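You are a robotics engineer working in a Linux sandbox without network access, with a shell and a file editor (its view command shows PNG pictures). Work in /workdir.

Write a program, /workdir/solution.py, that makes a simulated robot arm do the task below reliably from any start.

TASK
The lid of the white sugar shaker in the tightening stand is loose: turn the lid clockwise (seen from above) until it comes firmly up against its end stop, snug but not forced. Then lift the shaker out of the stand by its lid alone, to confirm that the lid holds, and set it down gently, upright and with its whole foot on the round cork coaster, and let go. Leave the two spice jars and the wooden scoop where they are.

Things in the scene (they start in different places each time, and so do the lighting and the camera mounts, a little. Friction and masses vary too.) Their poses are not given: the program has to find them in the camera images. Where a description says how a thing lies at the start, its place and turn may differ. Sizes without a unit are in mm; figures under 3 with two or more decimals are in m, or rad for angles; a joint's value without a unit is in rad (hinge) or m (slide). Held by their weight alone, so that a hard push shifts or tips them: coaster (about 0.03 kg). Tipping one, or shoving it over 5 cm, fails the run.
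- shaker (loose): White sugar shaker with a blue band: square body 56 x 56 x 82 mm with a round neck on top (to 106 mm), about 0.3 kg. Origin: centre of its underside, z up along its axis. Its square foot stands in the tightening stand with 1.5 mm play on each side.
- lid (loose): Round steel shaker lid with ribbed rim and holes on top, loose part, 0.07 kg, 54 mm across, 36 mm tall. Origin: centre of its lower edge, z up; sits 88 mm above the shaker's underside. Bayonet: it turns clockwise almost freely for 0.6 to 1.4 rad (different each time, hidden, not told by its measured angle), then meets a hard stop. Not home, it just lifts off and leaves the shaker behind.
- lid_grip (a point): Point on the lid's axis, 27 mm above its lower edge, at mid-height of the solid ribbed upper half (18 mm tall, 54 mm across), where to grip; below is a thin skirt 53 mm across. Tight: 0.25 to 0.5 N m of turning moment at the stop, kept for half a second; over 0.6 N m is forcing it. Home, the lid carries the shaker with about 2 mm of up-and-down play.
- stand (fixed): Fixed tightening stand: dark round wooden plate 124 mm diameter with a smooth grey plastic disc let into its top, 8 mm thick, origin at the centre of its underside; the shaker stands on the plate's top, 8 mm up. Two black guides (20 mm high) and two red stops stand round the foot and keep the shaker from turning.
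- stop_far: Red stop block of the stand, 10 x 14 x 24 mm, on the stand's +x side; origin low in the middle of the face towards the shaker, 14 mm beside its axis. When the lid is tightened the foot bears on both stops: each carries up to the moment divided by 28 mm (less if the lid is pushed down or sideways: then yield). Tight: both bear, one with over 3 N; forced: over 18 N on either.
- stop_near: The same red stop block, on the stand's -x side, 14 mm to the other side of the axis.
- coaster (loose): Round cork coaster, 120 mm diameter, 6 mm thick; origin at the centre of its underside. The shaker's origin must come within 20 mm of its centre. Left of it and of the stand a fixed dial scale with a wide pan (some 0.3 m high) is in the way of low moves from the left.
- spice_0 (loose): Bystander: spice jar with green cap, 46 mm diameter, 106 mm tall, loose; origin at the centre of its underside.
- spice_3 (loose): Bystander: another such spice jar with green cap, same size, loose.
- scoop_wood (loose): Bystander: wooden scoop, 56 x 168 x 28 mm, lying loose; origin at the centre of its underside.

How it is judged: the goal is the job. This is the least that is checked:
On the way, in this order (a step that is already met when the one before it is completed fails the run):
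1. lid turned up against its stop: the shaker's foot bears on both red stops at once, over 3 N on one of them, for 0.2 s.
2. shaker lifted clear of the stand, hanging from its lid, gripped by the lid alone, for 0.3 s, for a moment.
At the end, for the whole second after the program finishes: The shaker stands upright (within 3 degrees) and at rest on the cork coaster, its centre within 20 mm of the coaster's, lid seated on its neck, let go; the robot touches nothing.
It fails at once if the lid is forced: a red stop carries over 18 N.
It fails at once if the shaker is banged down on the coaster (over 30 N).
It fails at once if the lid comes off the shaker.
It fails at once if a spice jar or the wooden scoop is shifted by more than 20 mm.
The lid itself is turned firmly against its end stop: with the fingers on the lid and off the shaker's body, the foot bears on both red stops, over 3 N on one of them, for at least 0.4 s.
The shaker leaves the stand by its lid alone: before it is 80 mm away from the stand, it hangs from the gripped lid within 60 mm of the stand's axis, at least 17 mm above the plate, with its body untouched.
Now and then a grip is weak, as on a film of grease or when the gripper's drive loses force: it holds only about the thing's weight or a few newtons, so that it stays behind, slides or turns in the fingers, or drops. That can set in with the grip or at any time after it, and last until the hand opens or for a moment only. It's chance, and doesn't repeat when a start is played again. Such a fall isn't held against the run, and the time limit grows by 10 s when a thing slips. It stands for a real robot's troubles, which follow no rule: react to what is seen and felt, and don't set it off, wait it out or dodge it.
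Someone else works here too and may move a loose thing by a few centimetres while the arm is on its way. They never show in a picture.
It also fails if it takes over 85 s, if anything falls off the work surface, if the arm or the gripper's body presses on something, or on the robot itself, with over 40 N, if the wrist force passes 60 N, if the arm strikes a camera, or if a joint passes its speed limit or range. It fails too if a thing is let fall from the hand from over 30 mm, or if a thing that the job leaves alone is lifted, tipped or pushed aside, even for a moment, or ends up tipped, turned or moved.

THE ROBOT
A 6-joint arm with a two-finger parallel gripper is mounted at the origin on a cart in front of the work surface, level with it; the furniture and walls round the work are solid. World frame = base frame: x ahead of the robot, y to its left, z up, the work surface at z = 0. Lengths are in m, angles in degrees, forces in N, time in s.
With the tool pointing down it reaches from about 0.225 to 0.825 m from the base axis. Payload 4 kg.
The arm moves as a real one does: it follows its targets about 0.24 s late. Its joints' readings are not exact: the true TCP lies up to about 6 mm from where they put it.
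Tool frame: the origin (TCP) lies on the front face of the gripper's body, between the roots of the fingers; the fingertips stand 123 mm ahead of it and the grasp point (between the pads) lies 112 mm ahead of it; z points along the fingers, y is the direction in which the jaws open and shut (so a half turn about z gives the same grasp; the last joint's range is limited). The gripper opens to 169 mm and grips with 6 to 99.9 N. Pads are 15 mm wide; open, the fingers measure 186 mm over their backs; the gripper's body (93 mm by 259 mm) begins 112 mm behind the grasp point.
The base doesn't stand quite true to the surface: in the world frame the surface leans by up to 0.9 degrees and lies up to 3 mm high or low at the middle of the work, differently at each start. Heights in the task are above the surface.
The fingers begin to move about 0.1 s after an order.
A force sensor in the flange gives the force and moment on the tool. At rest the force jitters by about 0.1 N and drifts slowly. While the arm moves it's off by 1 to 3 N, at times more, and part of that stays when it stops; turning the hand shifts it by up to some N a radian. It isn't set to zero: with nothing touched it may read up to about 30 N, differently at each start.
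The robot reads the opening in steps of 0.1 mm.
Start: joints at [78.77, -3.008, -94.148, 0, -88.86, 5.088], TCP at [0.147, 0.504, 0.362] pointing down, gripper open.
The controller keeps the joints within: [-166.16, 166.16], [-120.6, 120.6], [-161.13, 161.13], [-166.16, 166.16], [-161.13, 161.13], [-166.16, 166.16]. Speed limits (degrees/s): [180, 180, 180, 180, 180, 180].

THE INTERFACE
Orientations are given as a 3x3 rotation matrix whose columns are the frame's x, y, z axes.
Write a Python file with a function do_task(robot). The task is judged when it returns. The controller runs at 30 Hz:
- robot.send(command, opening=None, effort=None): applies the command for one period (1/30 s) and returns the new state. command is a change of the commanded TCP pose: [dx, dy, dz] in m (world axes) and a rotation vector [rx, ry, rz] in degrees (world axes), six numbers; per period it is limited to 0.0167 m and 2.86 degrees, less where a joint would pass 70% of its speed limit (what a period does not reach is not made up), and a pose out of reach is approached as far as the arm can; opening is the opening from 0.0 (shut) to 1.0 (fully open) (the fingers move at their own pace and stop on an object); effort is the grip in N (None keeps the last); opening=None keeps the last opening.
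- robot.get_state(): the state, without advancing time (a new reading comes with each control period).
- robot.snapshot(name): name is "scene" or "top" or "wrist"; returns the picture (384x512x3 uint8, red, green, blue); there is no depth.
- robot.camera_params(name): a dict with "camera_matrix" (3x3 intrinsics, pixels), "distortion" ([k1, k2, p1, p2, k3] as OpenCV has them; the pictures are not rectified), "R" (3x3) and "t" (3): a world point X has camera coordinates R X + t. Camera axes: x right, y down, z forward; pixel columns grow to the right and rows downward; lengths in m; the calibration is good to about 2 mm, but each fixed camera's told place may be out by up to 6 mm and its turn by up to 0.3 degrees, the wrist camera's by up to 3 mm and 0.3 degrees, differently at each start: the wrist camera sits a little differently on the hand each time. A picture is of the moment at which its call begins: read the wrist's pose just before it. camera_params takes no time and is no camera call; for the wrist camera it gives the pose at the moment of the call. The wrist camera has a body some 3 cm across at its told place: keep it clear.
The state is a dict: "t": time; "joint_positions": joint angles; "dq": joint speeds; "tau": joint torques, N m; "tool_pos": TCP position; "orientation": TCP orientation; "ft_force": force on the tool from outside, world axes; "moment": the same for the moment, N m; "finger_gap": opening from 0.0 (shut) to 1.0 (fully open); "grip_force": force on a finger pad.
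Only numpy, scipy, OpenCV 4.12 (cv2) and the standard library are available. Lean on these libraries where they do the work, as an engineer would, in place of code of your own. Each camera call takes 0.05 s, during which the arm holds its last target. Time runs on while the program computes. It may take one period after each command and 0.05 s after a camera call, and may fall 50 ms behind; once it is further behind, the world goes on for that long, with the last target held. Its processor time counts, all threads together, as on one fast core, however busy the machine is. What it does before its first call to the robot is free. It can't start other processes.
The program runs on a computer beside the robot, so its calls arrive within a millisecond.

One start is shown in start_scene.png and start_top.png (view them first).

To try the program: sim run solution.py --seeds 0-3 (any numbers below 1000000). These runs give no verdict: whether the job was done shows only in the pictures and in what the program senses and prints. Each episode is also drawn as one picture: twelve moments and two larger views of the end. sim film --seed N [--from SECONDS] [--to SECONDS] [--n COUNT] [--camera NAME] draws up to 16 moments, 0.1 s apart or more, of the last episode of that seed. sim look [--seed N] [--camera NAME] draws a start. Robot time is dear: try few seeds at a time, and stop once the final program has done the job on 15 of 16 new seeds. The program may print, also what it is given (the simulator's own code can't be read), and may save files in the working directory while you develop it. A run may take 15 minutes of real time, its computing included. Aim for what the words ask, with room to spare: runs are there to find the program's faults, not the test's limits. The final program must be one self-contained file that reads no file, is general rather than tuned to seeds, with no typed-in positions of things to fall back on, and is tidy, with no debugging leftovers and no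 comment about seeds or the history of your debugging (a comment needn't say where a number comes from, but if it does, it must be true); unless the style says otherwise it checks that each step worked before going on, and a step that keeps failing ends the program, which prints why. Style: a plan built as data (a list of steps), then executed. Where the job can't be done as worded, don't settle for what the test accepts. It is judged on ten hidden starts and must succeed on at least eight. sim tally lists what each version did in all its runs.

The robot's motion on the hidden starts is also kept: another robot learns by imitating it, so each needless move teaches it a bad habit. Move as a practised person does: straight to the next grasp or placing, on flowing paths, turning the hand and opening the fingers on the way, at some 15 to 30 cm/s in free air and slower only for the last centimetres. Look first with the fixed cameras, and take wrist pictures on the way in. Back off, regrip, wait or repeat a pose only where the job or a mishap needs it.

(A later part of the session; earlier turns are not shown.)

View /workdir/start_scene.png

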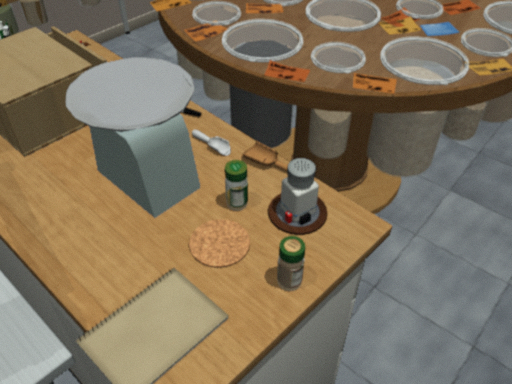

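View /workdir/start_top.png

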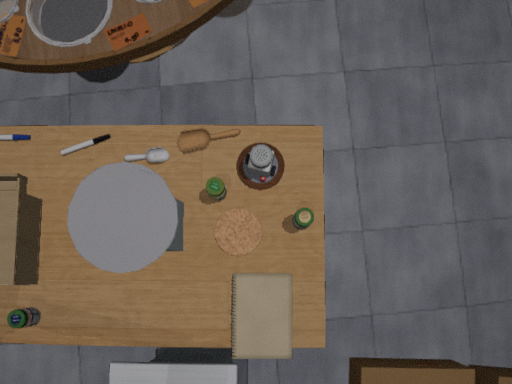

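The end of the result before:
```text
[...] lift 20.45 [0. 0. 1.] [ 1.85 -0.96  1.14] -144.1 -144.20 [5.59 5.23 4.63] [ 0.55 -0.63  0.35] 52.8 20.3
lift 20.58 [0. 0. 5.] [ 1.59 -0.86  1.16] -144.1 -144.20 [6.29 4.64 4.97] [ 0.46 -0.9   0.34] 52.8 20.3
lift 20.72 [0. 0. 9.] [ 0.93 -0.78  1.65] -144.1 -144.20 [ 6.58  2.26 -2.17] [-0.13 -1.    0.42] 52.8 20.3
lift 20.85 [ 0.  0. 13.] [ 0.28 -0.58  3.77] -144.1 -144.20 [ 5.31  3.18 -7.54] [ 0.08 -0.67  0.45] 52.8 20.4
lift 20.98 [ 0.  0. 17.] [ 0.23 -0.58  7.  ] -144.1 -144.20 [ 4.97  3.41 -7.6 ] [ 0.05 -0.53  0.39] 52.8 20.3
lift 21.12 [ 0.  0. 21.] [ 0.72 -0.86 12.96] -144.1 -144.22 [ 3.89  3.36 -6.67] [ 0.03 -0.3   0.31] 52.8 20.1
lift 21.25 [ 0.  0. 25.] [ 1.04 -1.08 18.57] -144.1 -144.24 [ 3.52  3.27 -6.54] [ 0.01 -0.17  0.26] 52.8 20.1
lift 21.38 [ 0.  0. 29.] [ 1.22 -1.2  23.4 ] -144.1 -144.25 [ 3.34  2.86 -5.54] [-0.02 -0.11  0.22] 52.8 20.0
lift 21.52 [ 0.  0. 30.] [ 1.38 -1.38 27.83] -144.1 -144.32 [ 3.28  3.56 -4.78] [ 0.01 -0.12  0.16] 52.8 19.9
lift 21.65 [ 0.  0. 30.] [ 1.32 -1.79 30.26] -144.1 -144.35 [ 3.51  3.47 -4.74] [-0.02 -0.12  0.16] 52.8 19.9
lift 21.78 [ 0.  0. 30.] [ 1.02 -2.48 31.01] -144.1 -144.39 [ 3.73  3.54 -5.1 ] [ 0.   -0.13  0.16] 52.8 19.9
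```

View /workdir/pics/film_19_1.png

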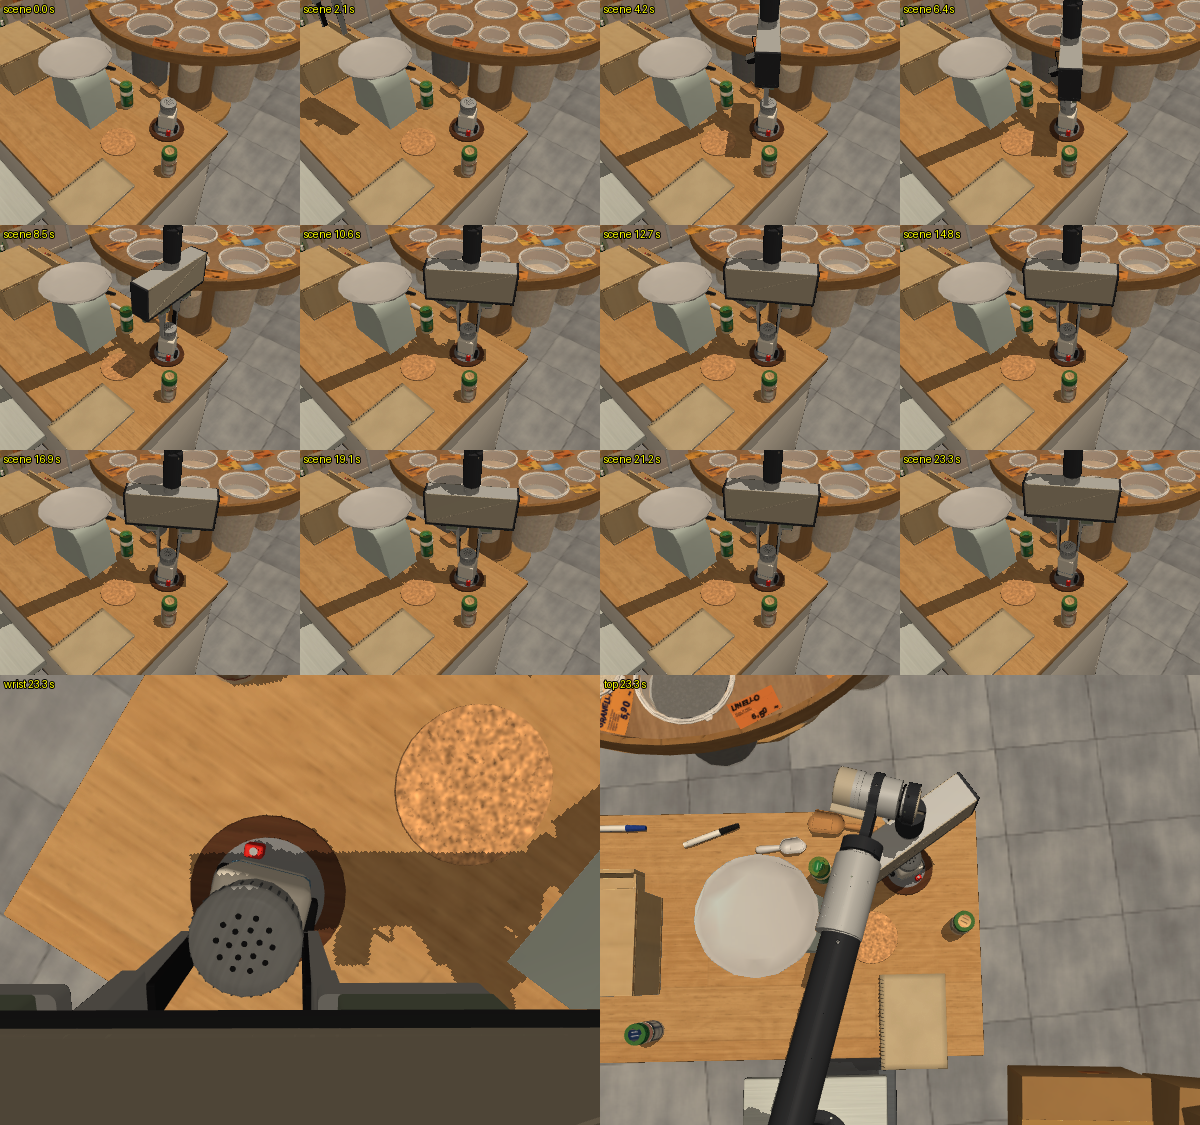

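```bash
cd /workdir; cat > a7.py <<'E'
import pickle,glob,numpy as np,sys
np.set_printoptions(precision=3,suppress=True,linewidth=200)
for f in sorted(glob.glob('d/f_*.pkl'))[-2:]:
  log,pics=pickle.load(open(f,'rb'))
  M0=np.mean([l[2]['moment'] for l in log[165:172]],0)
  for p,y,s,tag in log[198:212]+log[264:284]:
    O=s['orientation']
    print(tag,'%.2f'%s['t'],'%.1f %.2f'%(y,np.degrees(np.arctan2(O[1,0],O[0,0]))),'%.1f'%s['dq'][5],s['moment']-M0)
  # offset model
  L=log[:135]
  for key in('ft_force','moment'):
    A=np.vstack([np.hstack([np.eye(2),l[2]['orientation'][:2,:2]@np.eye(2)]) for l in L]);b=np.hstack([l[2][key][:2] for l in L])
    x=np.linalg.lstsq(A,b,rcond=None)[0];print(key,x,(A@x-b).std(), [ (l[2][key][:2]-x[:2]-l[2]['orientation'][:2,:2]@x[2:]) for l in log[170:265:15]])
E
python3 a7.py
```

```text
close 6.78 -50.0 -49.99 0.0 [ 0.069 -0.015  0.003]
close 6.82 -50.0 -49.99 -0.0 [ 0.075 -0.007  0.01 ]
turn 6.90 -51.0 -49.99 0.1 [ 0.08  -0.016  0.004]
turn 6.93 -52.0 -50.01 0.9 [ 0.078 -0.015  0.004]
turn 6.97 -53.0 -50.04 1.3 [ 0.071 -0.01   0.007]
turn 7.00 -54.0 -50.09 6.8 [ 0.074 -0.007  0.061]
turn 7.03 -55.0 -50.50 13.7 [0.042 0.004 0.021]
turn 7.07 -56.0 -51.01 16.6 [0.036 0.018 0.009]
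turn 7.10 -57.0 -51.60 18.4 [0.034 0.018 0.009]
turn 7.13 -58.0 -52.25 20.4 [0.028 0.011 0.016]
turn 7.17 -59.0 -52.97 22.3 [0.018 0.002 0.018]
turn 7.20 -60.0 -53.74 23.8 [ 0.018 -0.002  0.019]
turn 7.23 -61.0 -54.55 25.1 [0.011 0.011 0.009]
turn 7.27 -62.0 -55.41 26.1 [0.01  0.018 0.022]
turn 9.23 -115.0 -108.69 25.3 [-0.016  0.235  0.04 ]
turn 9.27 -116.0 -109.55 26.0 [-0.007  0.227  0.053]
turn 9.30 -117.0 -110.43 26.6 [-0.007  0.222  0.053]
turn 9.33 -118.0 -111.33 27.1 [0.001 0.221 0.056]
turn 9.37 -119.0 -112.24 27.3 [0.161 0.169 0.068]
turn 9.40 -120.0 -113.16 28.0 [0.158 0.188 0.07 ]
turn 9.43 -121.0 -114.08 28.4 [0.156 0.201 0.076]
turn 9.47 -122.0 -114.99 28.7 [0.148 0.268 0.067]
turn 9.50 -123.0 -115.92 28.9 [0.132 0.336 0.076]
turn 9.53 -124.0 -116.85 29.1 [0.02  0.355 0.083]
turn 9.57 -125.0 -117.80 29.2 [0.112 0.33  0.079]
turn 9.65 -126.0 -120.13 25.6 [0.513 0.992 0.182]
turn 9.68 -127.0 -120.93 24.3 [0.292 0.818 0.307]
turn 9.72 -128.0 -121.74 24.4 [0.116 0.806 0.326]
turn 9.75 -129.0 -122.58 24.4 [0.061 0.828 0.328]
turn 9.78 -130.0 -123.44 25.3 [0.058 0.936 0.342]
turn 9.82 -131.0 -124.35 26.3 [0.201 1.058 0.3  ]
turn 9.85 -132.0 -125.31 26.8 [0.396 0.986 0.275]
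turn 9.88 -133.0 -126.25 26.5 [0.138 1.169 0.276]
turn 9.92 -134.0 -127.15 27.6 [0.054 0.95  0.314]
ft_force [ 3.614  5.248  5.169 -0.736] 0.6075671545955621 [array([-0.01 ,  0.125]), array([0.036, 0.339]), array([-0.232,  0.289]), array([0.242, 0.172]), array([-0.287, -0.01 ]), array([0.069, 0.259]), array([0.036, 0.256])]
moment [ 0.168 -0.12  -0.099  0.152] 0.024070987195834632 [array([0.023, 0.   ]), array([ 0.02 , -0.003]), array([ 0.098, -0.014]), array([-0.015,  0.018]), array([-0.086,  0.054]), array([-0.045,  0.084]), array([-0.026,  0.057])]
close 6.78 -50.0 -50.17 0.0 [0.012 0.05  0.   ]
close 6.82 -50.0 -50.17 -0.0 [0.017 0.053 0.001]
turn 6.90 -51.0 -50.17 0.0 [0.009 0.044 0.002]
turn 6.93 -52.0 -50.17 0.2 [0.018 0.052 0.003]
turn 6.97 -53.0 -50.18 0.4 [0.011 0.044 0.004]
turn 7.00 -54.0 -50.22 12.0 [0.013 0.024 0.138]
turn 7.03 -55.0 -50.64 13.2 [0.007 0.003 0.017]
turn 7.07 -56.0 -51.16 16.8 [-0.013  0.004  0.018]
turn 7.10 -57.0 -51.76 18.5 [-0.003 -0.002  0.012]
turn 7.13 -58.0 -52.41 20.5 [-0.014  0.     0.011]
turn 7.17 -59.0 -53.12 22.3 [-0.011  0.007  0.019]
turn 7.20 -60.0 -53.89 23.9 [-0.023 -0.007  0.027]
turn 7.23 -61.0 -54.71 25.1 [-0.043 -0.013  0.027]
turn 7.27 -62.0 -55.57 26.1 [-0.048 -0.018  0.023]
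turn 9.23 -115.0 -108.83 25.3 [-0.188  0.061  0.136]
turn 9.27 -116.0 -109.68 25.9 [-0.18   0.064  0.131]
turn 9.30 -117.0 -110.56 26.5 [-0.177  0.063  0.131]
turn 9.33 -118.0 -111.46 27.1 [-0.175  0.082  0.138]
turn 9.37 -119.0 -112.38 27.6 [-0.179  0.085  0.135]
turn 9.40 -120.0 -113.31 28.0 [-0.17   0.089  0.137]
turn 9.43 -121.0 -114.26 28.4 [-0.177  0.088  0.146]
turn 9.47 -122.0 -115.21 28.7 [-0.178  0.095  0.148]
turn 9.50 -123.0 -116.17 28.4 [-0.037  0.092  0.19 ]
turn 9.53 -124.0 -117.13 28.9 [-0.043  0.07   0.192]
turn 9.57 -125.0 -118.11 29.2 [-0.002  0.006  0.202]
turn 9.65 -126.0 -120.47 24.9 [-0.008  0.144  0.252]
turn 9.68 -127.0 -121.28 23.1 [0.003 0.084 0.362]
turn 9.72 -128.0 -122.06 23.9 [ 0.    -0.105  0.429]
turn 9.75 -129.0 -122.86 24.7 [-0.093 -0.09   0.437]
turn 9.78 -130.0 -123.68 25.2 [-0.123 -0.091  0.439]
turn 9.82 -131.0 -124.53 25.9 [-0.097 -0.11   0.439]
turn 9.85 -132.0 -125.39 26.7 [-0.078 -0.107  0.429]
turn 9.88 -133.0 -126.28 26.9 [-0.074 -0.114  0.435]
turn 9.92 -134.0 -127.18 27.7 [-0.079 -0.112  0.44 ]
ft_force [-0.97  -6.471 -1.31   2.224] 0.5926533038868164 [array([-0.295,  0.066]), array([-0.279, -0.144]), array([-0.604,  0.17 ]), array([0.076, 0.09 ]), array([ 0.346, -0.065]), array([0.168, 0.053]), array([ 0.137, -0.73 ])]
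moment [-0.055  0.028  0.044 -0.036] 0.023452902216957464 [array([0.022, 0.011]), array([0.012, 0.008]), array([0.032, 0.056]), array([-0.048,  0.022]), array([-0.126,  0.042]), array([-0.141,  0.072]), array([-0.13 ,  0.142])]
```

```bash
cd /workdir; cat > solution.py <<'E'
"""Tighten the sugar shaker's lid, lift the shaker by the lid and stand it on the cork coaster.

The job is the list of steps PLAN at the end of the file. Each step checks its own result and
names the steps that mend it. Units: m, degrees, N, N m, s. The tool always points down; "yaw"
is the heading of its x axis, and the hand's position is that of its grasp point.
"""
from collections import Counter, deque
from dataclasses import dataclass
from typing import Callable

import cv2
import numpy as np
from scipy.interpolate import BSpline

# Robot
PERIOD = 1 / 30
DEAD_PERIODS, LAG_TIME = 3, 0.135       # the arm follows with a dead time and a first-order lag
MAX_STRIDE, MAX_TWIST = 0.015, 2.6      # per period
MAX_GAP = 0.169
GRASP_DEPTH, TIP_DEPTH = 0.112, 0.123
PAD_HALF_WIDTH, PAD_SETBACK = 0.0075, 0.0014
BODY_HALF_SIZE = np.array([0.0465, 0.1295])
UP = np.array([0.0, 0.0, 1.0])

# Things
PLATE_TOP, STAND_RADIUS = 0.008, 0.062
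COASTER_TOP, COASTER_RADIUS = 0.006, 0.060
SHAKER_HEIGHT, SHAKER_RADIUS = 0.124, 0.040     # to the lid's top; over the foot's corners
LID_DIAMETER = 0.054
LID_HOLES = np.concatenate([radius * np.exp(2j * np.pi * np.arange(count) / count)
                            for count, radius in ((1, 0.0), (6, 0.007), (10, 0.013))])
LEAST_TURN, MOST_TURN = 34.0, 88.0      # the most includes the foot's play in the stand
JAR_HEIGHT, JAR_RADIUS = 0.106, 0.023
PAN_RIM, PAN_RADIUS, SCALE_HEIGHT = 0.24, 0.12, 0.30

# Handling
OPEN_GAP = 0.080
GRIP_BELOW_TOP = 0.008
LIGHT_GRIP, FIRM_GRIP = 6.0, 25.0
SPIN_RATE, CREEP_RATE = 45.0, 9.0
TOUCH_MOMENT, TIGHT_MOMENT, TIGHT_TIME = 0.09, 0.35, 0.8
LIFT_HEIGHT = 0.038
HOVER_HEIGHT, LANDING_SPEED = 0.010, 0.012
MAX_ATTEMPTS = 4


class Setback(Exception):
    """A step did not have its intended result."""


# ---------------------------------------------------------------- seeing

class View:
    """One picture with the camera model that goes with it."""

    def __init__(self, image, params, eye_shift=0.0):
        self.image = image
        self.K, self.distortion, self.R = params["camera_matrix"], params["distortion"], params["R"]
        self.eye = -self.R.T @ params["t"] + eye_shift

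    def project(self, points):
        """Pixels of world points, in an array of any shape."""
        local = (points - self.eye) @ self.R.T
        ray = local[..., :2] / np.maximum(local[..., 2:], 1e-3)
        r2 = np.minimum((ray * ray).sum(-1, keepdims=True), 1.5)
        ray = ray * (1 + self.distortion[0] * r2 + self.distortion[1] * r2 * r2)
        return (ray * np.diag(self.K)[:2] + self.K[:2, 2]).astype(np.float32)

    def plan(self, centre, half, z, cell):
        """The picture laid out on a square of the level plane z, and each cell's world point."""
        ticks = np.arange(-half, half + cell / 2, cell)
        grid = np.stack(np.broadcast_arrays(centre[0] + ticks[:, None], centre[1] + ticks, z), -1)
        return cv2.remap(self.image, self.project(grid), None, cv2.INTER_LINEAR), grid


WORKSPACE = ((0.45, 0.0), 0.45)         # centre and half side of the square ahead of the robot


def ring_mean(field, inner, outer, cell):
    """Mean of a field over a ring round each cell."""
    n = int(np.ceil(outer / cell))
    radius = np.hypot(*np.mgrid[-n:n + 1, -n:n + 1]) * cell
    kernel = ((radius >= inner) & (radius <= outer)).astype(np.float32)
    return cv2.filter2D(field.astype(np.float32), -1, kernel / kernel.sum(), borderType=cv2.BORDER_CONSTANT)


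def hsv(image):
    hue, saturation, value = cv2.split(cv2.cvtColor(image.astype(np.float32) / 255, cv2.COLOR_RGB2HSV))
    return (hue + 180) % 360 - 180, saturation, value


def log_grey(image):
    return np.log(cv2.cvtColor(image, cv2.COLOR_RGB2GRAY).astype(np.float32) + 8)


def best_cell(score, grid, least):
    """The grid's entry with the highest score, or None if that is under the least."""
    best = np.unravel_index(score.argmax(), score.shape)
    return grid[best] if score[best] >= least else None


def find_stand(view):
    """A dark brown ring round a colourless middle."""
    cell = 0.003
    image, grid = view.plan(*WORKSPACE, PLATE_TOP, cell)
    hue, saturation, value = hsv(image)
    brown = (hue > 0) & (hue < 27) & (saturation > 0.4) & (value < 0.55)
    score = (ring_mean(brown, 0.048, STAND_RADIUS, cell)
             * ring_mean((saturation < 0.27) & (value > 0.05), 0, 0.04, cell)
             * (1 - ring_mean(brown, STAND_RADIUS + 0.003, 0.075, cell)))
    return best_cell(score, grid, 0.2)


def find_pan(view):
    """The scale's pan: a wide colourless disc with wood round it."""
    cell = 0.005
    image, grid = view.plan(*WORKSPACE, PAN_RIM, cell)
    _, saturation, value = hsv(image)
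    score = (ring_mean((saturation < 0.25) & (value > 0.2), 0, PAN_RADIUS, cell) ** 2
             * ring_mean(saturation > 0.3, PAN_RADIUS, PAN_RADIUS + 0.015, cell))
    return best_cell(score, grid, 0.35)


def find_coaster(view, centre, half):
    """A disc of speckled, wood-coloured surface. Whatever hides a part of it counts for nothing."""
    cell = 0.002
    image, grid = view.plan(centre, half, COASTER_TOP, cell)
    image = cv2.GaussianBlur(image, (0, 0), 0.7)
    hue, saturation, value = hsv(image)
    woody = (hue > 12) & (hue < 62) & (saturation > 0.22) & (value > 0.12)
    woody = cv2.erode(woody.astype(np.uint8), np.ones((5, 5)))
    speckle = np.sqrt(np.maximum(cv2.cornerMinEigenVal(log_grey(image), 5), 0))
    evidence = woody * np.clip(3 * np.log(speckle / 0.014 + 1e-6), -1, 1)
    return best_cell(ring_mean(evidence, 0, COASTER_RADIUS, cell), grid, 0.25)


def find_jars(view, centre, half):
    """Centres of the green caps."""
    cell = 0.003
    image, grid = view.plan(centre, half, JAR_HEIGHT, cell)
    hue, saturation, value = hsv(image)
    green = (hue > 75) & (hue < 165) & (saturation > 0.3) & (value > 0.08)
    score = ring_mean(green, 0.016, JAR_RADIUS, cell) - ring_mean(green, JAR_RADIUS + 0.003, 0.033, cell)
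    jars = []
    while (jar := best_cell(score, grid, 0.4)) is not None:
        jars.append(jar)
        score[np.linalg.norm(grid - jar, axis=-1) < 2 * JAR_RADIUS] = 0
    return jars


def find_lid(view, near, half):
    """Centre of the lid's top and its turn (modulo 180), from the pattern of its holes."""
    cell = 0.0005
    image, grid = view.plan(near, half, near[2], cell)
    shade = cv2.GaussianBlur(log_grey(image), (0, 0), 0.8)
    dots = cv2.morphologyEx(shade, cv2.MORPH_BLACKHAT, cv2.getStructuringElement(cv2.MORPH_ELLIPSE, (9, 9)))
    colourless = cv2.blur(hsv(image)[1], (9, 9)) < 0.25
    tops = (dots > 0.2) & (dots == cv2.dilate(dots, np.ones((7, 7)))) & colourless
    if tops.sum() < 13:
        return None
    weight = np.maximum(dots - 0.1, 0)
    offsets = (grid - near).astype(np.float32)
    total, x, y = (cv2.blur(weight * a, (7, 7))[tops] for a in (1, offsets[..., 0], offsets[..., 1]))
    holes = (x + 1j * y) / total

    apart = np.abs(holes[:, None] - holes)
    crowding = (apart < 0.0155).sum(1) - ((apart > 0.0155) & (apart < 0.019)).sum(1)
    middles = holes[np.argsort(-crowding)[:3]]
    holes = holes[np.abs(holes - middles[:, None]).min(0) < 0.02]
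    turns = np.exp(1j * np.radians(np.arange(0, 180, 3)))
    trials = (middles[:, None, None] + turns[:, None] * LID_HOLES).reshape(-1, len(LID_HOLES))
    misses = np.abs(trials[..., None] - holes)
    misses = misses[np.minimum(misses.min(2), 0.002).sum(1).argmin()]
    seen = misses.min(1) < 0.002
    if seen.sum() < 13:
        return None
    centre, spin = np.linalg.lstsq(np.c_[np.ones(seen.sum()), LID_HOLES[seen]],
                                   holes[misses.argmin(1)[seen]], rcond=None)[0]
    on_plane = near + (centre.real, centre.imag, 0)
    return view.eye + (on_plane - view.eye) / abs(spin), np.degrees(np.angle(spin))


def find_mount_error(view, state):
    """How far the wrist camera sits from its told place (tool axes), from the black pads' outlines."""
    def pixels(tool_points):
        return view.project(state["tool_pos"] + tool_points @ state["orientation"].T)

    half_gap = state["finger_gap"] * MAX_GAP / 2 + PAD_SETBACK
    w, z = PAD_HALF_WIDTH, TIP_DEPTH
    edges = (((w, z - 0.03), (w, z), (0.001, 0, 0)),
             ((-w, z - 0.03), (-w, z), (-0.001, 0, 0)),
             ((-w, z), (w, z), (0, 0, 0.001)))
    points, normals = [], []
    for y in (-half_gap, half_gap):
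        for start, end, outward in edges:
            line = np.insert(np.linspace(start, end, 10)[1:-1], 1, y, axis=1)
            uv = pixels(line)
            normal = (uv[-1] - uv[0])[::-1] * (1, -1)
            normal *= np.sign(normal @ (pixels(line[0] + outward) - uv[0])) / np.linalg.norm(normal)
            points.append(line)
            normals.append(np.tile(normal, (len(line), 1)))
    points, normals = np.vstack(points), np.vstack(normals).astype(np.float32)
    shade = cv2.GaussianBlur(np.minimum(view.image.max(2), 90).astype(np.float32), (0, 0), 0.7)
    error = np.zeros(3)
    for step, n, reach in ((0.001, 5, 2.0), (0.0004, 3, 1.2), (0.00015, 3, 1.0)):
        trials = error + step * np.mgrid[-n:n + 1, -n:n + 1, -n:n + 1].reshape(3, -1).T
        uv = pixels(points - trials[:, None])
        outside, inside = (cv2.remap(shade, uv + s * normals, None, cv2.INTER_LINEAR) for s in (reach, -reach))
        error = best_cell((outside - inside).mean(1), trials, 10)
        if error is None:
            return None
    return error


# ---------------------------------------------------------------- moving and feeling

def wrap(angle, period=360):
    return (angle + period / 2) % period - period / 2


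def clip_length(vector, limit):
    return vector * min(1.0, limit / max(np.linalg.norm(vector), 1e-12))


def ease(fraction):
    fraction = np.clip(fraction, 0, 1)
    return fraction * fraction * (3 - 2 * fraction)


def level_distance(a, b):
    return np.linalg.norm((a - b)[..., :2], axis=-1)


def curve(corners):
    """Points along a smooth curve that rounds off the given polygon."""
    degree = min(2, len(corners) - 1)
    knots = np.r_[[0] * degree, np.linspace(0, 1, len(corners) - degree + 1), [1] * degree]
    return BSpline(knots, np.array(corners), degree)(np.linspace(0, 1, 200))


class Hand:
    """The robot, driven by absolute targets, with a zeroed force sensor and calibrated cameras."""

    def __init__(self, robot):
        self.robot = robot
        self.state = robot.get_state()
        self.target, self.target_yaw = self.position, self.heading
        self.pending = deque([self.target] * DEAD_PERIODS)
        self.expected = self.target
        self.drift = np.zeros(3)            # reading minus target, once the lag has run out
        self.mount_errors = []
        self.readings = deque([self.state], maxlen=600)
        self.force_offset = np.zeros(3)
        self.turning_offset = np.zeros(2)   # the part of the offset that turns with the hand
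        self.moment_offset = 0.0

    @property
    def position(self):
        return self.state["tool_pos"] + GRASP_DEPTH * self.state["orientation"][:, 2]

    @property
    def heading(self):
        x_axis = self.state["orientation"][:, 0]
        return np.degrees(np.arctan2(x_axis[1], x_axis[0]))

    @property
    def yaw(self):
        return self.target_yaw + wrap(self.heading - self.target_yaw)

    @property
    def gap(self):
        return self.state["finger_gap"] * MAX_GAP

    @property
    def moment(self):
        """The moment with which the hand turns things clockwise."""
        return self.state["moment"][2] - self.moment_offset

    def force(self, periods=3):
        """Mean force on the hand over the last periods."""
        recent = list(self.readings)[-periods:]
        turning = np.mean([s["orientation"][:, :2] for s in recent], 0) @ self.turning_offset
        return np.mean([s["ft_force"] for s in recent], 0) - turning - self.force_offset

    def learn_turning_offset(self):
        """Call after a free move on which the hand has turned."""
        model = np.vstack([np.c_[np.eye(2), s["orientation"][:2, :2]] for s in self.readings])
        forces = np.concatenate([s["ft_force"][:2] for s in self.readings])
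        self.turning_offset = np.linalg.lstsq(model, forces, rcond=None)[0][2:]

    def tare(self):
        self.force_offset = self.force_offset + self.force(6)
        self.moment_offset = np.mean([s["moment"][2] for s in list(self.readings)[-6:]])

    def step(self, target=None, yaw=None, gap=None, effort=None):
        """One control period; whatever is left out stays as it is."""
        stride = np.zeros(3) if target is None else clip_length(target - self.target, MAX_STRIDE)
        twist = 0.0 if yaw is None else np.clip(yaw - self.target_yaw, -MAX_TWIST, MAX_TWIST)
        before = self.state["t"]
        self.state = self.robot.send([*stride, 0, 0, twist], None if gap is None else gap / MAX_GAP, effort)
        self.target, self.target_yaw = self.target + stride, self.target_yaw + twist
        self.readings.append(self.state)
        self.pending.append(self.target)
        closing = 1 - np.exp((before - self.state["t"]) / LAG_TIME)
        self.expected = self.expected + closing * (self.pending.popleft() - self.expected)
        self.drift += 0.2 * (clip_length(self.position - self.expected, 0.004) - self.drift)

    def hold(self, seconds, **grip):
        for _ in range(round(seconds / PERIOD)):
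            self.step(**grip)

    def travel(self, path, speed, yaw=None, turn_by=1.0, goal=None, slow_zone=(0.0, 0.0), end_speed=0.0, **grip):
        """Follow a path, yielding the length still to go after each period.

        The turn to yaw is done by the fraction turn_by of the way. goal() gives the present
        wish for the path's end, which is blended in. slow_zone is (length, speed) at the end.
        """
        along = np.r_[0, np.cumsum(np.linalg.norm(np.diff(path, axis=0), axis=1))]
        length, first_yaw = along[-1], self.target_yaw
        yaw = first_yaw if yaw is None else yaw
        acceleration, done, shift, clock = 0.5, 0.0, np.zeros(3), self.state["t"] - PERIOD
        while True:
            elapsed, clock = min(self.state["t"] - clock, 2 * PERIOD), self.state["t"]
            left = length - done
            pace = min(speed, np.sqrt(2 * acceleration * done) + 0.015,
                       np.sqrt(end_speed ** 2 + acceleration * left) + 0.003)
            if slow_zone[0]:
                pace = min(pace, np.sqrt(slow_zone[1] ** 2 + acceleration * max(left - slow_zone[0], 0)))
            done = min(length, done + min(pace * elapsed, MAX_STRIDE - 0.001))
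            owed = (path[-1] if goal is None else goal()) - path[-1] - shift
            shift = shift + clip_length(0.3 * owed, 0.1 * PERIOD)
            point = np.array([np.interp(done, along, axis) for axis in path.T])
            self.step(point + shift, first_yaw + (yaw - first_yaw) * ease(done / max(turn_by * length, 1e-9)), **grip)
            yield length - done
            if done >= length and np.linalg.norm(owed) < 0.001 and abs(yaw - self.target_yaw) < 0.1:
                return

    def move(self, corners, speed, **options):
        for _ in self.travel(curve([self.target, *corners]), speed, **options):
            pass

    def look(self, camera="wrist", calibrate=False):
        self.state = self.robot.get_state()
        params = self.robot.camera_params(camera)
        image = self.robot.snapshot(camera)
        if calibrate and (error := find_mount_error(View(image, params), self.state)) is not None:
            self.mount_errors.append(error)
        if camera == "wrist" and self.mount_errors:
            return View(image, params, self.state["orientation"] @ np.median(self.mount_errors, axis=0))
        return View(image, params)


# ---------------------------------------------------------------- the job's state

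class Job:
    """The hand, and what is known about the scene."""

    def __init__(self, robot):
        self.hand = Hand(robot)
        self.stand = self.coaster = self.pan = None
        self.jars = []
        self.lid = None                     # centre of the lid's top
        self.lid_angle = self.first_lid_angle = None
        self.lid_in_hand = GRIP_BELOW_TOP * UP
        self.seat_height = None             # of the lid's top, with the shaker in the stand

    def see_lid(self, view, near=None, half=0.035):
        found = find_lid(view, self.lid if near is None else near, half)
        if found is None:
            return False
        self.lid, self.lid_angle = found
        if self.first_lid_angle is None:
            self.first_lid_angle = self.lid_angle
        return True

    def see_lid_in_hand(self, view):
        """Look where the lid sits between the fingers; returns how far it has moved there."""
        before = self.lid_in_hand
        if not self.see_lid(view, self.hand.position + before):
            return 0.0
        self.lid_in_hand = self.lid - self.hand.position
        return np.linalg.norm(self.lid_in_hand - before)

    def see_coaster(self, view):
        found = find_coaster(view, self.coaster, 0.14)
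        if found is not None:
            self.coaster = found
        return found is not None

    def see_jars(self, view):
        for seen in find_jars(view, (self.stand + self.coaster) / 2, 0.25):
            self.jars = [jar for jar in self.jars if level_distance(jar, seen) > 0.07] + [seen]

    def turned(self):
        """How far the lid has turned clockwise since it was first seen."""
        return wrap(self.first_lid_angle - self.lid_angle - 45, 180) + 45

    def in_stand(self):
        return level_distance(self.lid, self.stand) < 0.012 and abs(self.lid[2] - self.seat_height) < 0.008

    def grip_target(self):
        return self.lid - GRIP_BELOW_TOP * UP - self.hand.drift

    def check_held(self):
        if abs(self.hand.gap - LID_DIAMETER) > 0.005:
            raise Setback("the lid is not between the fingers")

    def free_yaws(self, place):
        """The range of yaws at a place over which the gripper's long body clears the scale's pan."""
        away = (place - self.pan)[:2]
        middle = np.degrees(np.arctan2(away[1], away[0]))
        swings = np.radians(np.arange(0, 61))
        pan = np.linalg.norm(away) * np.c_[np.cos(swings), np.sin(swings)]
        room = np.linalg.norm(np.maximum(pan - BODY_HALF_SIZE, 0), axis=1) - PAN_RADIUS
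        swing = max(int(np.cumprod(room > 0.012).sum()) - 1, 10)
        return middle - swing, middle + swing

    def yaw_with_room(self, turn, wish):
        """The yaw nearest to the wish from which the lid can be turned clockwise this far."""
        lowest, highest = self.free_yaws(self.lid)
        return min(max(wish, lowest + turn), highest)


class Compliance:
    """Lets the hand give way, by a few millimetres at most, to the forces on the gripped lid."""

    def __init__(self, hand):
        self.hand, self.origin, self.given = hand, hand.target, np.zeros(3)

    def target(self):
        force = self.hand.force()
        excess = force - np.clip(force, (-0.7, -0.7, -1.2), (0.7, 0.7, 0.3))
        self.given = np.clip(self.given + 0.001 * PERIOD * excess, (-0.003, -0.003, -0.001), (0.003, 0.003, 0.0015))
        return self.origin + self.given


# ---------------------------------------------------------------- the steps

def survey(job):
    for camera in ("top", "scene"):
        view = job.hand.look(camera)
        job.stand = find_stand(view) if job.stand is None else job.stand
        job.pan = find_pan(view) if job.pan is None else job.pan
        job.coaster = find_coaster(view, *WORKSPACE) if job.coaster is None else job.coaster
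        missing = [name for name in ("stand", "pan", "coaster") if getattr(job, name) is None]
        if not missing:
            job.see_jars(view)
            job.lid = job.stand + SHAKER_HEIGHT * UP
            return
    raise Setback("cannot see the " + ", ".join(missing))


def reach(job):
    """Arc over the scale and come down round the lid, steering by wrist pictures."""
    hand = job.hand
    start, end = hand.target, job.grip_target()
    cruise = SCALE_HEIGHT + 0.03
    rise = np.r_[(start + 0.25 * (end - start))[:2], cruise]
    over = np.r_[(end + clip_length(start - end, 0.13))[:2], cruise]
    path = curve([start, rise, over, np.r_[end[:2], cruise], end + 0.07 * UP, end])
    yaw = job.yaw_with_room(MOST_TURN, np.mean(job.free_yaws(job.lid)) + MOST_TURN / 2)
    looks, seen = [0.17, 0.09, 0.04], False
    for left in hand.travel(path, 0.3, yaw, turn_by=0.85, goal=job.grip_target, slow_zone=(0.03, 0.07), gap=OPEN_GAP):
        if looks and left < looks[0]:
            looks.pop(0)
            seen |= job.see_lid(hand.look(calibrate=True))
            if not looks and not seen:
                break
    hand.learn_turning_offset()
    job.stand, job.seat_height = np.r_[job.lid[:2], PLATE_TOP], job.lid[2]
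    if not seen:
        raise Setback("cannot see the lid")


def grip(job):
    hand = job.hand
    hand.hold(0.25)
    if not job.see_lid(hand.look()) or np.linalg.norm(job.lid - GRIP_BELOW_TOP * UP - hand.position) > 0.005:
        raise Setback("the fingers are not round the lid")
    hand.hold(0.1, gap=0.0, effort=LIGHT_GRIP)
    hand.tare()
    hand.hold(0.2)
    job.check_held()
    job.lid_in_hand = job.lid - hand.position


def realign(job):
    """Open the hand, find the lid again and put the fingers round it."""
    hand = job.hand
    hand.hold(0.3, gap=OPEN_GAP)
    standing = np.r_[hand.position[:2], job.seat_height]
    if not job.see_lid(hand.look(), standing, 0.06):
        hand.move([np.r_[hand.target[:2], job.seat_height + 0.1]], 0.2)
        hand.hold(0.2)
        if not job.see_lid(hand.look(), standing, 0.12):
            raise Setback("cannot see the lid of an upright shaker")
    yaw = job.yaw_with_room(max(MOST_TURN - job.turned(), 10) if job.in_stand() else 0, hand.target_yaw)
    end = job.grip_target()
    if level_distance(end, hand.target) < 0.008:
        hand.move([end], 0.08, yaw=yaw)
    else:
        clear = max(hand.target[2], job.lid[2] + 0.03)
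        hand.move([np.r_[hand.target[:2], clear], np.r_[(hand.target + end)[:2] / 2, clear], np.r_[end[:2], clear],
                   np.r_[end[:2], job.lid[2] + 0.015], end], 0.15, yaw=yaw, slow_zone=(0.03, 0.06))


def turn_to_stop(job):
    """Spin the lid through the turn that is surely free, then creep on until the stop is felt."""
    hand, compliance = job.hand, Compliance(job.hand)
    first_yaw, first_turn = hand.yaw, job.turned()
    free_until = first_yaw - (LEAST_TURN - first_turn)
    lowest = job.free_yaws(job.lid)[0]
    next_look, rate, drag = min(first_yaw, free_until) - 8, 0.0, 0.0
    while hand.moment - drag < TOUCH_MOMENT or hand.target_yaw > free_until + 10 and hand.moment < TIGHT_MOMENT:
        drag += 0.05 * (np.clip(hand.moment, 0, 0.05) - drag)
        if hand.yaw < next_look and hand.moment - drag < TOUCH_MOMENT / 3:
            next_look -= 14
            if job.see_lid(hand.look()) and (first_yaw - hand.yaw) - (job.turned() - first_turn) > 4:
                raise Setback("the fingers slip round the lid")
        if hand.target_yaw < lowest or first_turn + first_yaw - hand.yaw > MOST_TURN + 10:
            raise Setback("no stop within the hand's room to turn")
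        job.check_held()
        braking = np.sqrt(CREEP_RATE ** 2 + 160 * max(hand.target_yaw - free_until, 0))
        rate = min(rate + 4, SPIN_RATE, braking)
        hand.step(compliance.target(), hand.target_yaw - rate * PERIOD)
    # Taking back the lead that the target has over the arm stops the hand soonest.
    hand.step(yaw=hand.target_yaw + min(rate * LAG_TIME, hand.yaw - hand.target_yaw))


def tighten(job):
    """Build up the moment against the stop, keep it, and ease off so the foot comes free."""
    hand, compliance = job.hand, Compliance(job.hand)
    hand.hold(0.15)
    first_yaw, deadline, kept = hand.yaw, hand.state["t"] + 6, 0.0
    while kept < TIGHT_TIME:
        if first_yaw - hand.yaw > 4 or hand.state["t"] > deadline:
            raise Setback("the moment does not build up")
        job.check_held()
        rate = 7 * (TIGHT_MOMENT - hand.moment)
        hand.step(compliance.target(), hand.target_yaw - rate * PERIOD, effort=FIRM_GRIP)
        kept = kept + PERIOD if abs(hand.moment - TIGHT_MOMENT) < 0.07 else 0.0
    job.see_lid_in_hand(hand.look())
    if job.turned() < LEAST_TURN - 5:
        raise Setback("the lid has jammed short of its stop")
    tight_yaw = hand.target_yaw
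    while hand.moment > 0.2 and hand.target_yaw < tight_yaw + 1.5:
        hand.step(yaw=hand.target_yaw + 3 * PERIOD)


def lift(job):
    """Raise the shaker clear of the stand's stops and confirm that it hangs from the lid."""
    hand = job.hand
    top = hand.target + LIFT_HEIGHT * UP
    for _ in hand.travel(curve([hand.target, top]), 0.07, effort=FIRM_GRIP):
        job.check_held()
    job.see_jars(hand.look("scene"))
    hand.hold(0.25)
    view = hand.look()
    slid = job.see_lid_in_hand(view)
    job.check_held()
    if slid > 0.003 or -hand.force(5)[2] < 1.5:
        lower_to_contact(job, job.seat_height)
        raise Setback("the shaker does not hang securely from the fingers")
    job.see_jars(view)
    job.see_coaster(view)


def carry(job):
    """Take the shaker low over the table, round the jars, to just above the coaster."""
    hand = job.hand

    def hover():
        lid = np.r_[job.coaster[:2], job.seat_height - PLATE_TOP + COASTER_TOP + HOVER_HEIGHT]
        return lid - job.lid_in_hand - hand.drift

    start, end = hand.target, hover()
    side = np.cross(UP, end - start) / max(level_distance(start, end), 1e-6)
    above = np.r_[end[:2], max(start[2], end[2])]
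    routes = [curve([start, (start + above) / 2 + bow * side, above, end])
              for bow in sorted(np.linspace(-0.08, 0.08, 17), key=abs)]
    room = [min([level_distance(route, jar).min() for jar in job.jars] + [JAR_RADIUS + SHAKER_RADIUS + 0.02])
            for route in routes]
    path = routes[np.argmax(np.round(room, 3))]
    yaw = np.clip(hand.target_yaw, *job.free_yaws(job.coaster))
    looks, seen = [0.11, 0.06, 0.015], False
    for left in hand.travel(path, 0.18, yaw, turn_by=0.7, goal=hover, end_speed=LANDING_SPEED):
        job.check_held()
        if looks and left < looks[0]:
            looks = [mark for mark in looks if mark <= left]
            view = hand.look()
            job.see_lid_in_hand(view)
            seen |= job.see_coaster(view)
    if not seen:
        print("The wrist camera did not see the coaster: going by its last known place.")


def lower_to_contact(job, lid_height):
    """Go down until the shaker's weight leaves the hand; lid_height is where that is expected."""
    hand = job.hand
    while True:
        job.check_held()
        above = hand.target[2] + job.lid_in_hand[2] - lid_height
        hand.step(hand.target - UP * PERIOD * np.clip(3 * (above - HOVER_HEIGHT), LANDING_SPEED, 0.06))
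        if hand.force()[2] > -1.0 and above < HOVER_HEIGHT - 0.002 or hand.force()[2] > 3:
            hand.step(hand.target + UP * LANDING_SPEED * LAG_TIME)
            return
        if above < -0.015:
            raise Setback("no surface felt under the shaker")


def set_down(job):
    lower_to_contact(job, job.seat_height - PLATE_TOP + COASTER_TOP)


def let_go(job):
    """Open, withdraw upwards, and see that the shaker stands in the coaster's middle."""
    hand = job.hand
    hand.hold(0.3, gap=OPEN_GAP)
    standing = hand.position + job.lid_in_hand
    hand.move([hand.target + 0.07 * UP], 0.2)
    hand.hold(0.1)
    view = hand.look()
    job.see_coaster(view)
    if not job.see_lid(view, standing) or level_distance(job.lid, job.coaster) > 0.014:
        raise Setback("the shaker does not stand in the middle of the coaster")


# ---------------------------------------------------------------- the plan

@dataclass(frozen=True)
class Step:
    name: str
    action: Callable
    mend: tuple = ()                        # steps to run after a setback, before trying again
    repeat: bool = True                     # False if the mending steps do this step's work
    when: Callable = lambda job: True


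SURVEY = Step("find the things", survey)
REALIGN = Step("find the lid again", realign)
REACH = Step("reach for the lid", reach, mend=(REALIGN,), repeat=False)
GRIP = Step("grip the lid", grip, mend=(REALIGN,))
TURN = Step("turn the lid to its stop", turn_to_stop, mend=(REALIGN, GRIP), when=Job.in_stand)
TIGHTEN = Step("tighten the lid", tighten, mend=(REALIGN, GRIP, TURN), when=Job.in_stand)
LIFT = Step("lift the shaker", lift, mend=(REALIGN, GRIP, TURN, TIGHTEN))
CARRY = Step("carry it to the coaster", carry, mend=(REALIGN, GRIP, TURN, TIGHTEN, LIFT))
SET_DOWN = Step("set it down", set_down, mend=(REALIGN, GRIP, LIFT, CARRY))
LET_GO = Step("let go", let_go, mend=(REALIGN, GRIP, LIFT, CARRY, SET_DOWN))

PLAN = [SURVEY, REACH, GRIP, TURN, TIGHTEN, LIFT, CARRY, SET_DOWN, LET_GO]


def do_task(robot):
    job, agenda, setbacks = Job(robot), deque(PLAN), Counter()
    while agenda:
        step = agenda.popleft()
        if not step.when(job):
            continue
        try:
            step.action(job)
        except Setback as reason:
            setbacks[step.name] += 1
            if setbacks[step.name] >= MAX_ATTEMPTS:
                print(f"Giving up: cannot {step.name}: {reason}.")
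                return
            print(f"Setback while trying to {step.name}: {reason}.")
            agenda.extendleft(reversed(step.mend + ((step,) if step.repeat else ())))
    print("Done: the lid is tight and the shaker stands on the coaster.")
E
cat > a8.py <<'E'
import pickle,glob,time
import solution as S
from solution import *
np.set_printoptions(precision=3,suppress=True,linewidth=200)
sc=[];bc=S.best_cell
def b(score,grid,l): sc.append(round(float(score.max()),2)); return bc(score,grid,l)
S.best_cell=b
f=lambda r: r if r is None else r[:2]
for fn in sorted(glob.glob('d/s_*.pkl')):
  d=pickle.load(open(fn,'rb'))
  for n in('top','scene'):
    v=View(d[n],d[n+'_p']);sc.clear();t=time.time()
    print(n,f(find_stand(v)),f(find_pan(v)),f(find_coaster(v,*WORKSPACE)),[j[:2] for j in find_jars(v,(.53,-.22),.25)],sc,round(time.time()-t,3))
ims=[]
for fn in sorted(glob.glob('d/e_*.pkl')):
  log,pics=pickle.load(open(fn,'rb'))
  c=find_coaster(View(pics[0][2],pics[0][1]),*WORKSPACE)
  for i in(0,1,4,5,9,12,14):
    n,p,im,s=pics[i];sc.clear();v=View(im,p);print(n,f(find_coaster(v,c,.14)),sc)
    image,_=v.plan(c,.14,.006,.002);g=cv2.GaussianBlur(image,(0,0),.7)
    sp=np.sqrt(np.maximum(cv2.cornerMinEigenVal(log_grey(g),5),0))
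    ims.append(np.vstack([image,np.dstack([np.clip(sp/.014*100,0,255).astype('u1')]*3)]))
cv2.imwrite('d/o.png',cv2.resize(np.vstack([np.hstack(ims[i:i+7]) for i in(0,7,14)]),None,fx=1.5,fy=1.5)[...,::-1])
E
python3 a8.py
```

View /workdir/d/o.png

```text
top [ 0.48 -0.21] [0.495 0.08 ] [ 0.64  -0.228] [array([ 0.427, -0.323]), array([ 0.514, -0.092])] [0.85, 0.77, 0.92, 0.83, 0.76, 0.0] 0.061
scene [ 0.477 -0.207] [ 0.41 -0.1 ] [ 0.636 -0.23 ] [array([ 0.508, -0.092]), array([ 0.424, -0.323]), array([ 0.469, -0.158])] [0.42, 0.37, 0.87, 0.72, 0.62, 0.47, 0.03] 0.051
top [ 0.615 -0.204] [0.49  0.085] [ 0.454 -0.12 ] [array([ 0.481, -0.323]), array([ 0.601, -0.014])] [0.73, 0.78, 0.81, 0.8, 0.57, 0.1] 0.049
scene [ 0.621 -0.213] [0.495 0.08 ] [ 0.458 -0.134] [array([ 0.601, -0.032]), array([ 0.481, -0.338]), array([ 0.553, -0.095])] [0.61, 0.41, 0.86, 0.72, 0.6, 0.52, 0.01] 0.05
top [ 0.423 -0.219] [0.485 0.075] [ 0.594 -0.25 ] [array([ 0.481, -0.347]), array([ 0.535, -0.08 ])] [0.76, 0.78, 0.86, 0.8, 0.71, 0.0] 0.051
scene [ 0.423 -0.216] [0.475 0.075] [ 0.588 -0.248] [array([ 0.523, -0.086]), array([ 0.475, -0.347])] [0.48, 0.41, 0.85, 0.73, 0.65, 0.02] 0.052
top [ 0.591 -0.258] [0.49  0.075] [ 0.462 -0.18 ] [array([ 0.466, -0.32 ]), array([ 0.55 , -0.095])] [0.76, 0.77, 0.6, 0.78, 0.52, 0.01] 0.051
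scene [ 0.594 -0.258] [0.485 0.085] [ 0.458 -0.186] [array([ 0.547, -0.104]), array([ 0.466, -0.326]), array([ 0.493, -0.152])] [0.46, 0.38, 0.75, 0.67, 0.65, 0.55, 0.0] 0.051
top [ 0.609 -0.285] [0.485 0.08 ] [ 0.456 -0.222] [array([ 0.478, -0.335]), array([ 0.562, -0.107])] [0.76, 0.78, 0.9, 0.81, 0.66, 0.0] 0.05
scene [ 0.612 -0.282] [0.485 0.09 ] [ 0.458 -0.23 ] [array([ 0.559, -0.11 ]), array([ 0.481, -0.338])] [0.49, 0.4, 0.94, 0.73, 0.68, 0.34] 0.049
top [ 0.438 -0.207] [0.495 0.08 ] [ 0.62 -0.21] [array([ 0.469, -0.335]), array([ 0.541, -0.077])] [0.83, 0.78, 0.78, 0.88, 0.65, 0.0] 0.05
scene [ 0.429 -0.207] [0.48 0.09] [ 0.608 -0.212] [array([ 0.529, -0.083]), array([ 0.454, -0.338])] [0.59, 0.38, 0.72, 0.71, 0.59, 0.27] 0.05
top [ 0.474 -0.246] [0.49 0.08] [ 0.66  -0.256] [array([ 0.424, -0.347]), array([ 0.535, -0.068])] [0.86, 0.74, 0.76, 0.74, 0.45, 0.0] 0.048
scene [ 0.48  -0.237] [0.495 0.095] [ 0.66  -0.254] [array([ 0.538, -0.068]), array([ 0.427, -0.341]), array([ 0.487, -0.122])] [0.44, 0.4, 0.74, 0.73, 0.7, 0.53, 0.0] 0.048
top [ 0.507 -0.243] [0.5   0.085] [ 0.66  -0.218] [array([ 0.586, -0.332]), array([ 0.523, -0.089])] [0.87, 0.76, 0.71, 0.88, 0.66, 0.0] 0.049
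scene [ 0.495 -0.243] [0.485 0.09 ] [ 0.806 -0.188] [array([ 0.508, -0.092]), array([ 0.577, -0.332])] [0.64, 0.39, 0.61, 0.82, 0.6, 0.1] 0.05
top [ 0.435 -0.162] [0.49 0.08] [ 0.624 -0.25 ] [array([ 0.451, -0.341]), array([ 0.532, -0.08 ])] [0.91, 0.79, 0.62, 0.79, 0.53, 0.0] 0.049
scene [ 0.441 -0.162] [0.495 0.08 ] [ 0.628 -0.256] [array([ 0.532, -0.083]), array([ 0.454, -0.344])] [0.54, 0.39, 0.76, 0.69, 0.66, 0.25] 0.051
top [ 0.492 -0.207] [0.49 0.08] [ 0.644 -0.228] [array([ 0.46 , -0.329]), array([ 0.556, -0.104])] [0.87, 0.8, 0.93, 0.81, 0.69, 0.0] 0.051
scene [ 0.486 -0.21 ] [ 0.4 -0.1] [ 0.632 -0.232] [array([ 0.451, -0.335]), array([ 0.547, -0.11 ])] [0.54, 0.39, 0.86, 0.66, 0.66, 0.02] 0.052
top [ 0.609 -0.288] [0.495 0.08 ] [ 0.464 -0.216] [array([ 0.481, -0.338])] [0.75, 0.75, 0.84, 0.75, 0.36] 0.052
scene [ 0.612 -0.285] [ 0.415 -0.085] [ 0.466 -0.218] [array([ 0.541, -0.08 ]), array([ 0.484, -0.338])] [0.45, 0.38, 0.92, 0.66, 0.57, 0.04] 0.052
top [ 0.417 -0.168] [0.48 0.08] [ 0.604 -0.28 ] [array([ 0.439, -0.344]), array([ 0.508, -0.068])] [0.72, 0.79, 0.87, 0.78, 0.62, 0.0] 0.052
scene [ 0.417 -0.171] [0.47 0.07] [ 0.602 -0.286] [array([ 0.502, -0.08 ]), array([ 0.436, -0.35 ])] [0.48, 0.4, 0.93, 0.73, 0.64, 0.37] 0.052
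top [ 0.432 -0.159] [0.49  0.085] [ 0.604 -0.264] [array([ 0.481, -0.329]), array([ 0.544, -0.077])] [0.81, 0.77, 0.73, 0.8, 0.65, 0.01] 0.052
scene [ 0.435 -0.168] [0.48  0.075] [ 0.812 -0.198] [array([ 0.544, -0.086]), array([ 0.478, -0.341])] [0.55, 0.43, 0.84, 0.77, 0.65, 0.35] 0.053
top [ 0.606 -0.168] [0.495 0.08 ] [ 0.47  -0.164] [array([ 0.484, -0.32 ]), array([ 0.385, -0.029])] [0.81, 0.77, 0.84, 0.77, 0.59, 0.0] 0.053
scene [ 0.597 -0.171] [0.49  0.085] [ 0.464 -0.166] [array([ 0.379, -0.035]), array([ 0.472, -0.326])] [0.61, 0.38, 0.95, 0.72, 0.61, 0.03] 0.054
top [ 0.64  -0.228] [0.92]
scene [ 0.636 -0.23 ] [0.87]
wrist [ 0.64  -0.216] [0.95]
wrist [ 0.642 -0.218] [0.99]
wrist [ 0.64  -0.216] [0.91]
wrist None [0.19]
scene [ 0.636 -0.228] [0.84]
top [ 0.454 -0.12 ] [0.81]
scene [ 0.458 -0.134] [0.86]
wrist [ 0.468 -0.124] [0.77]
wrist [ 0.48  -0.158] [0.42]
wrist None [0.02]
wrist [ 0.466 -0.126] [0.95]
scene [ 0.46 -0.13] [0.9]
top [ 0.62 -0.21] [0.78]
scene [ 0.608 -0.212] [0.72]
wrist [ 0.616 -0.2  ] [0.91]
wrist [ 0.618 -0.202] [0.97]
wrist [ 0.612 -0.202] [0.83]
wrist None [0.08]
scene [ 0.606 -0.212] [0.67]
```

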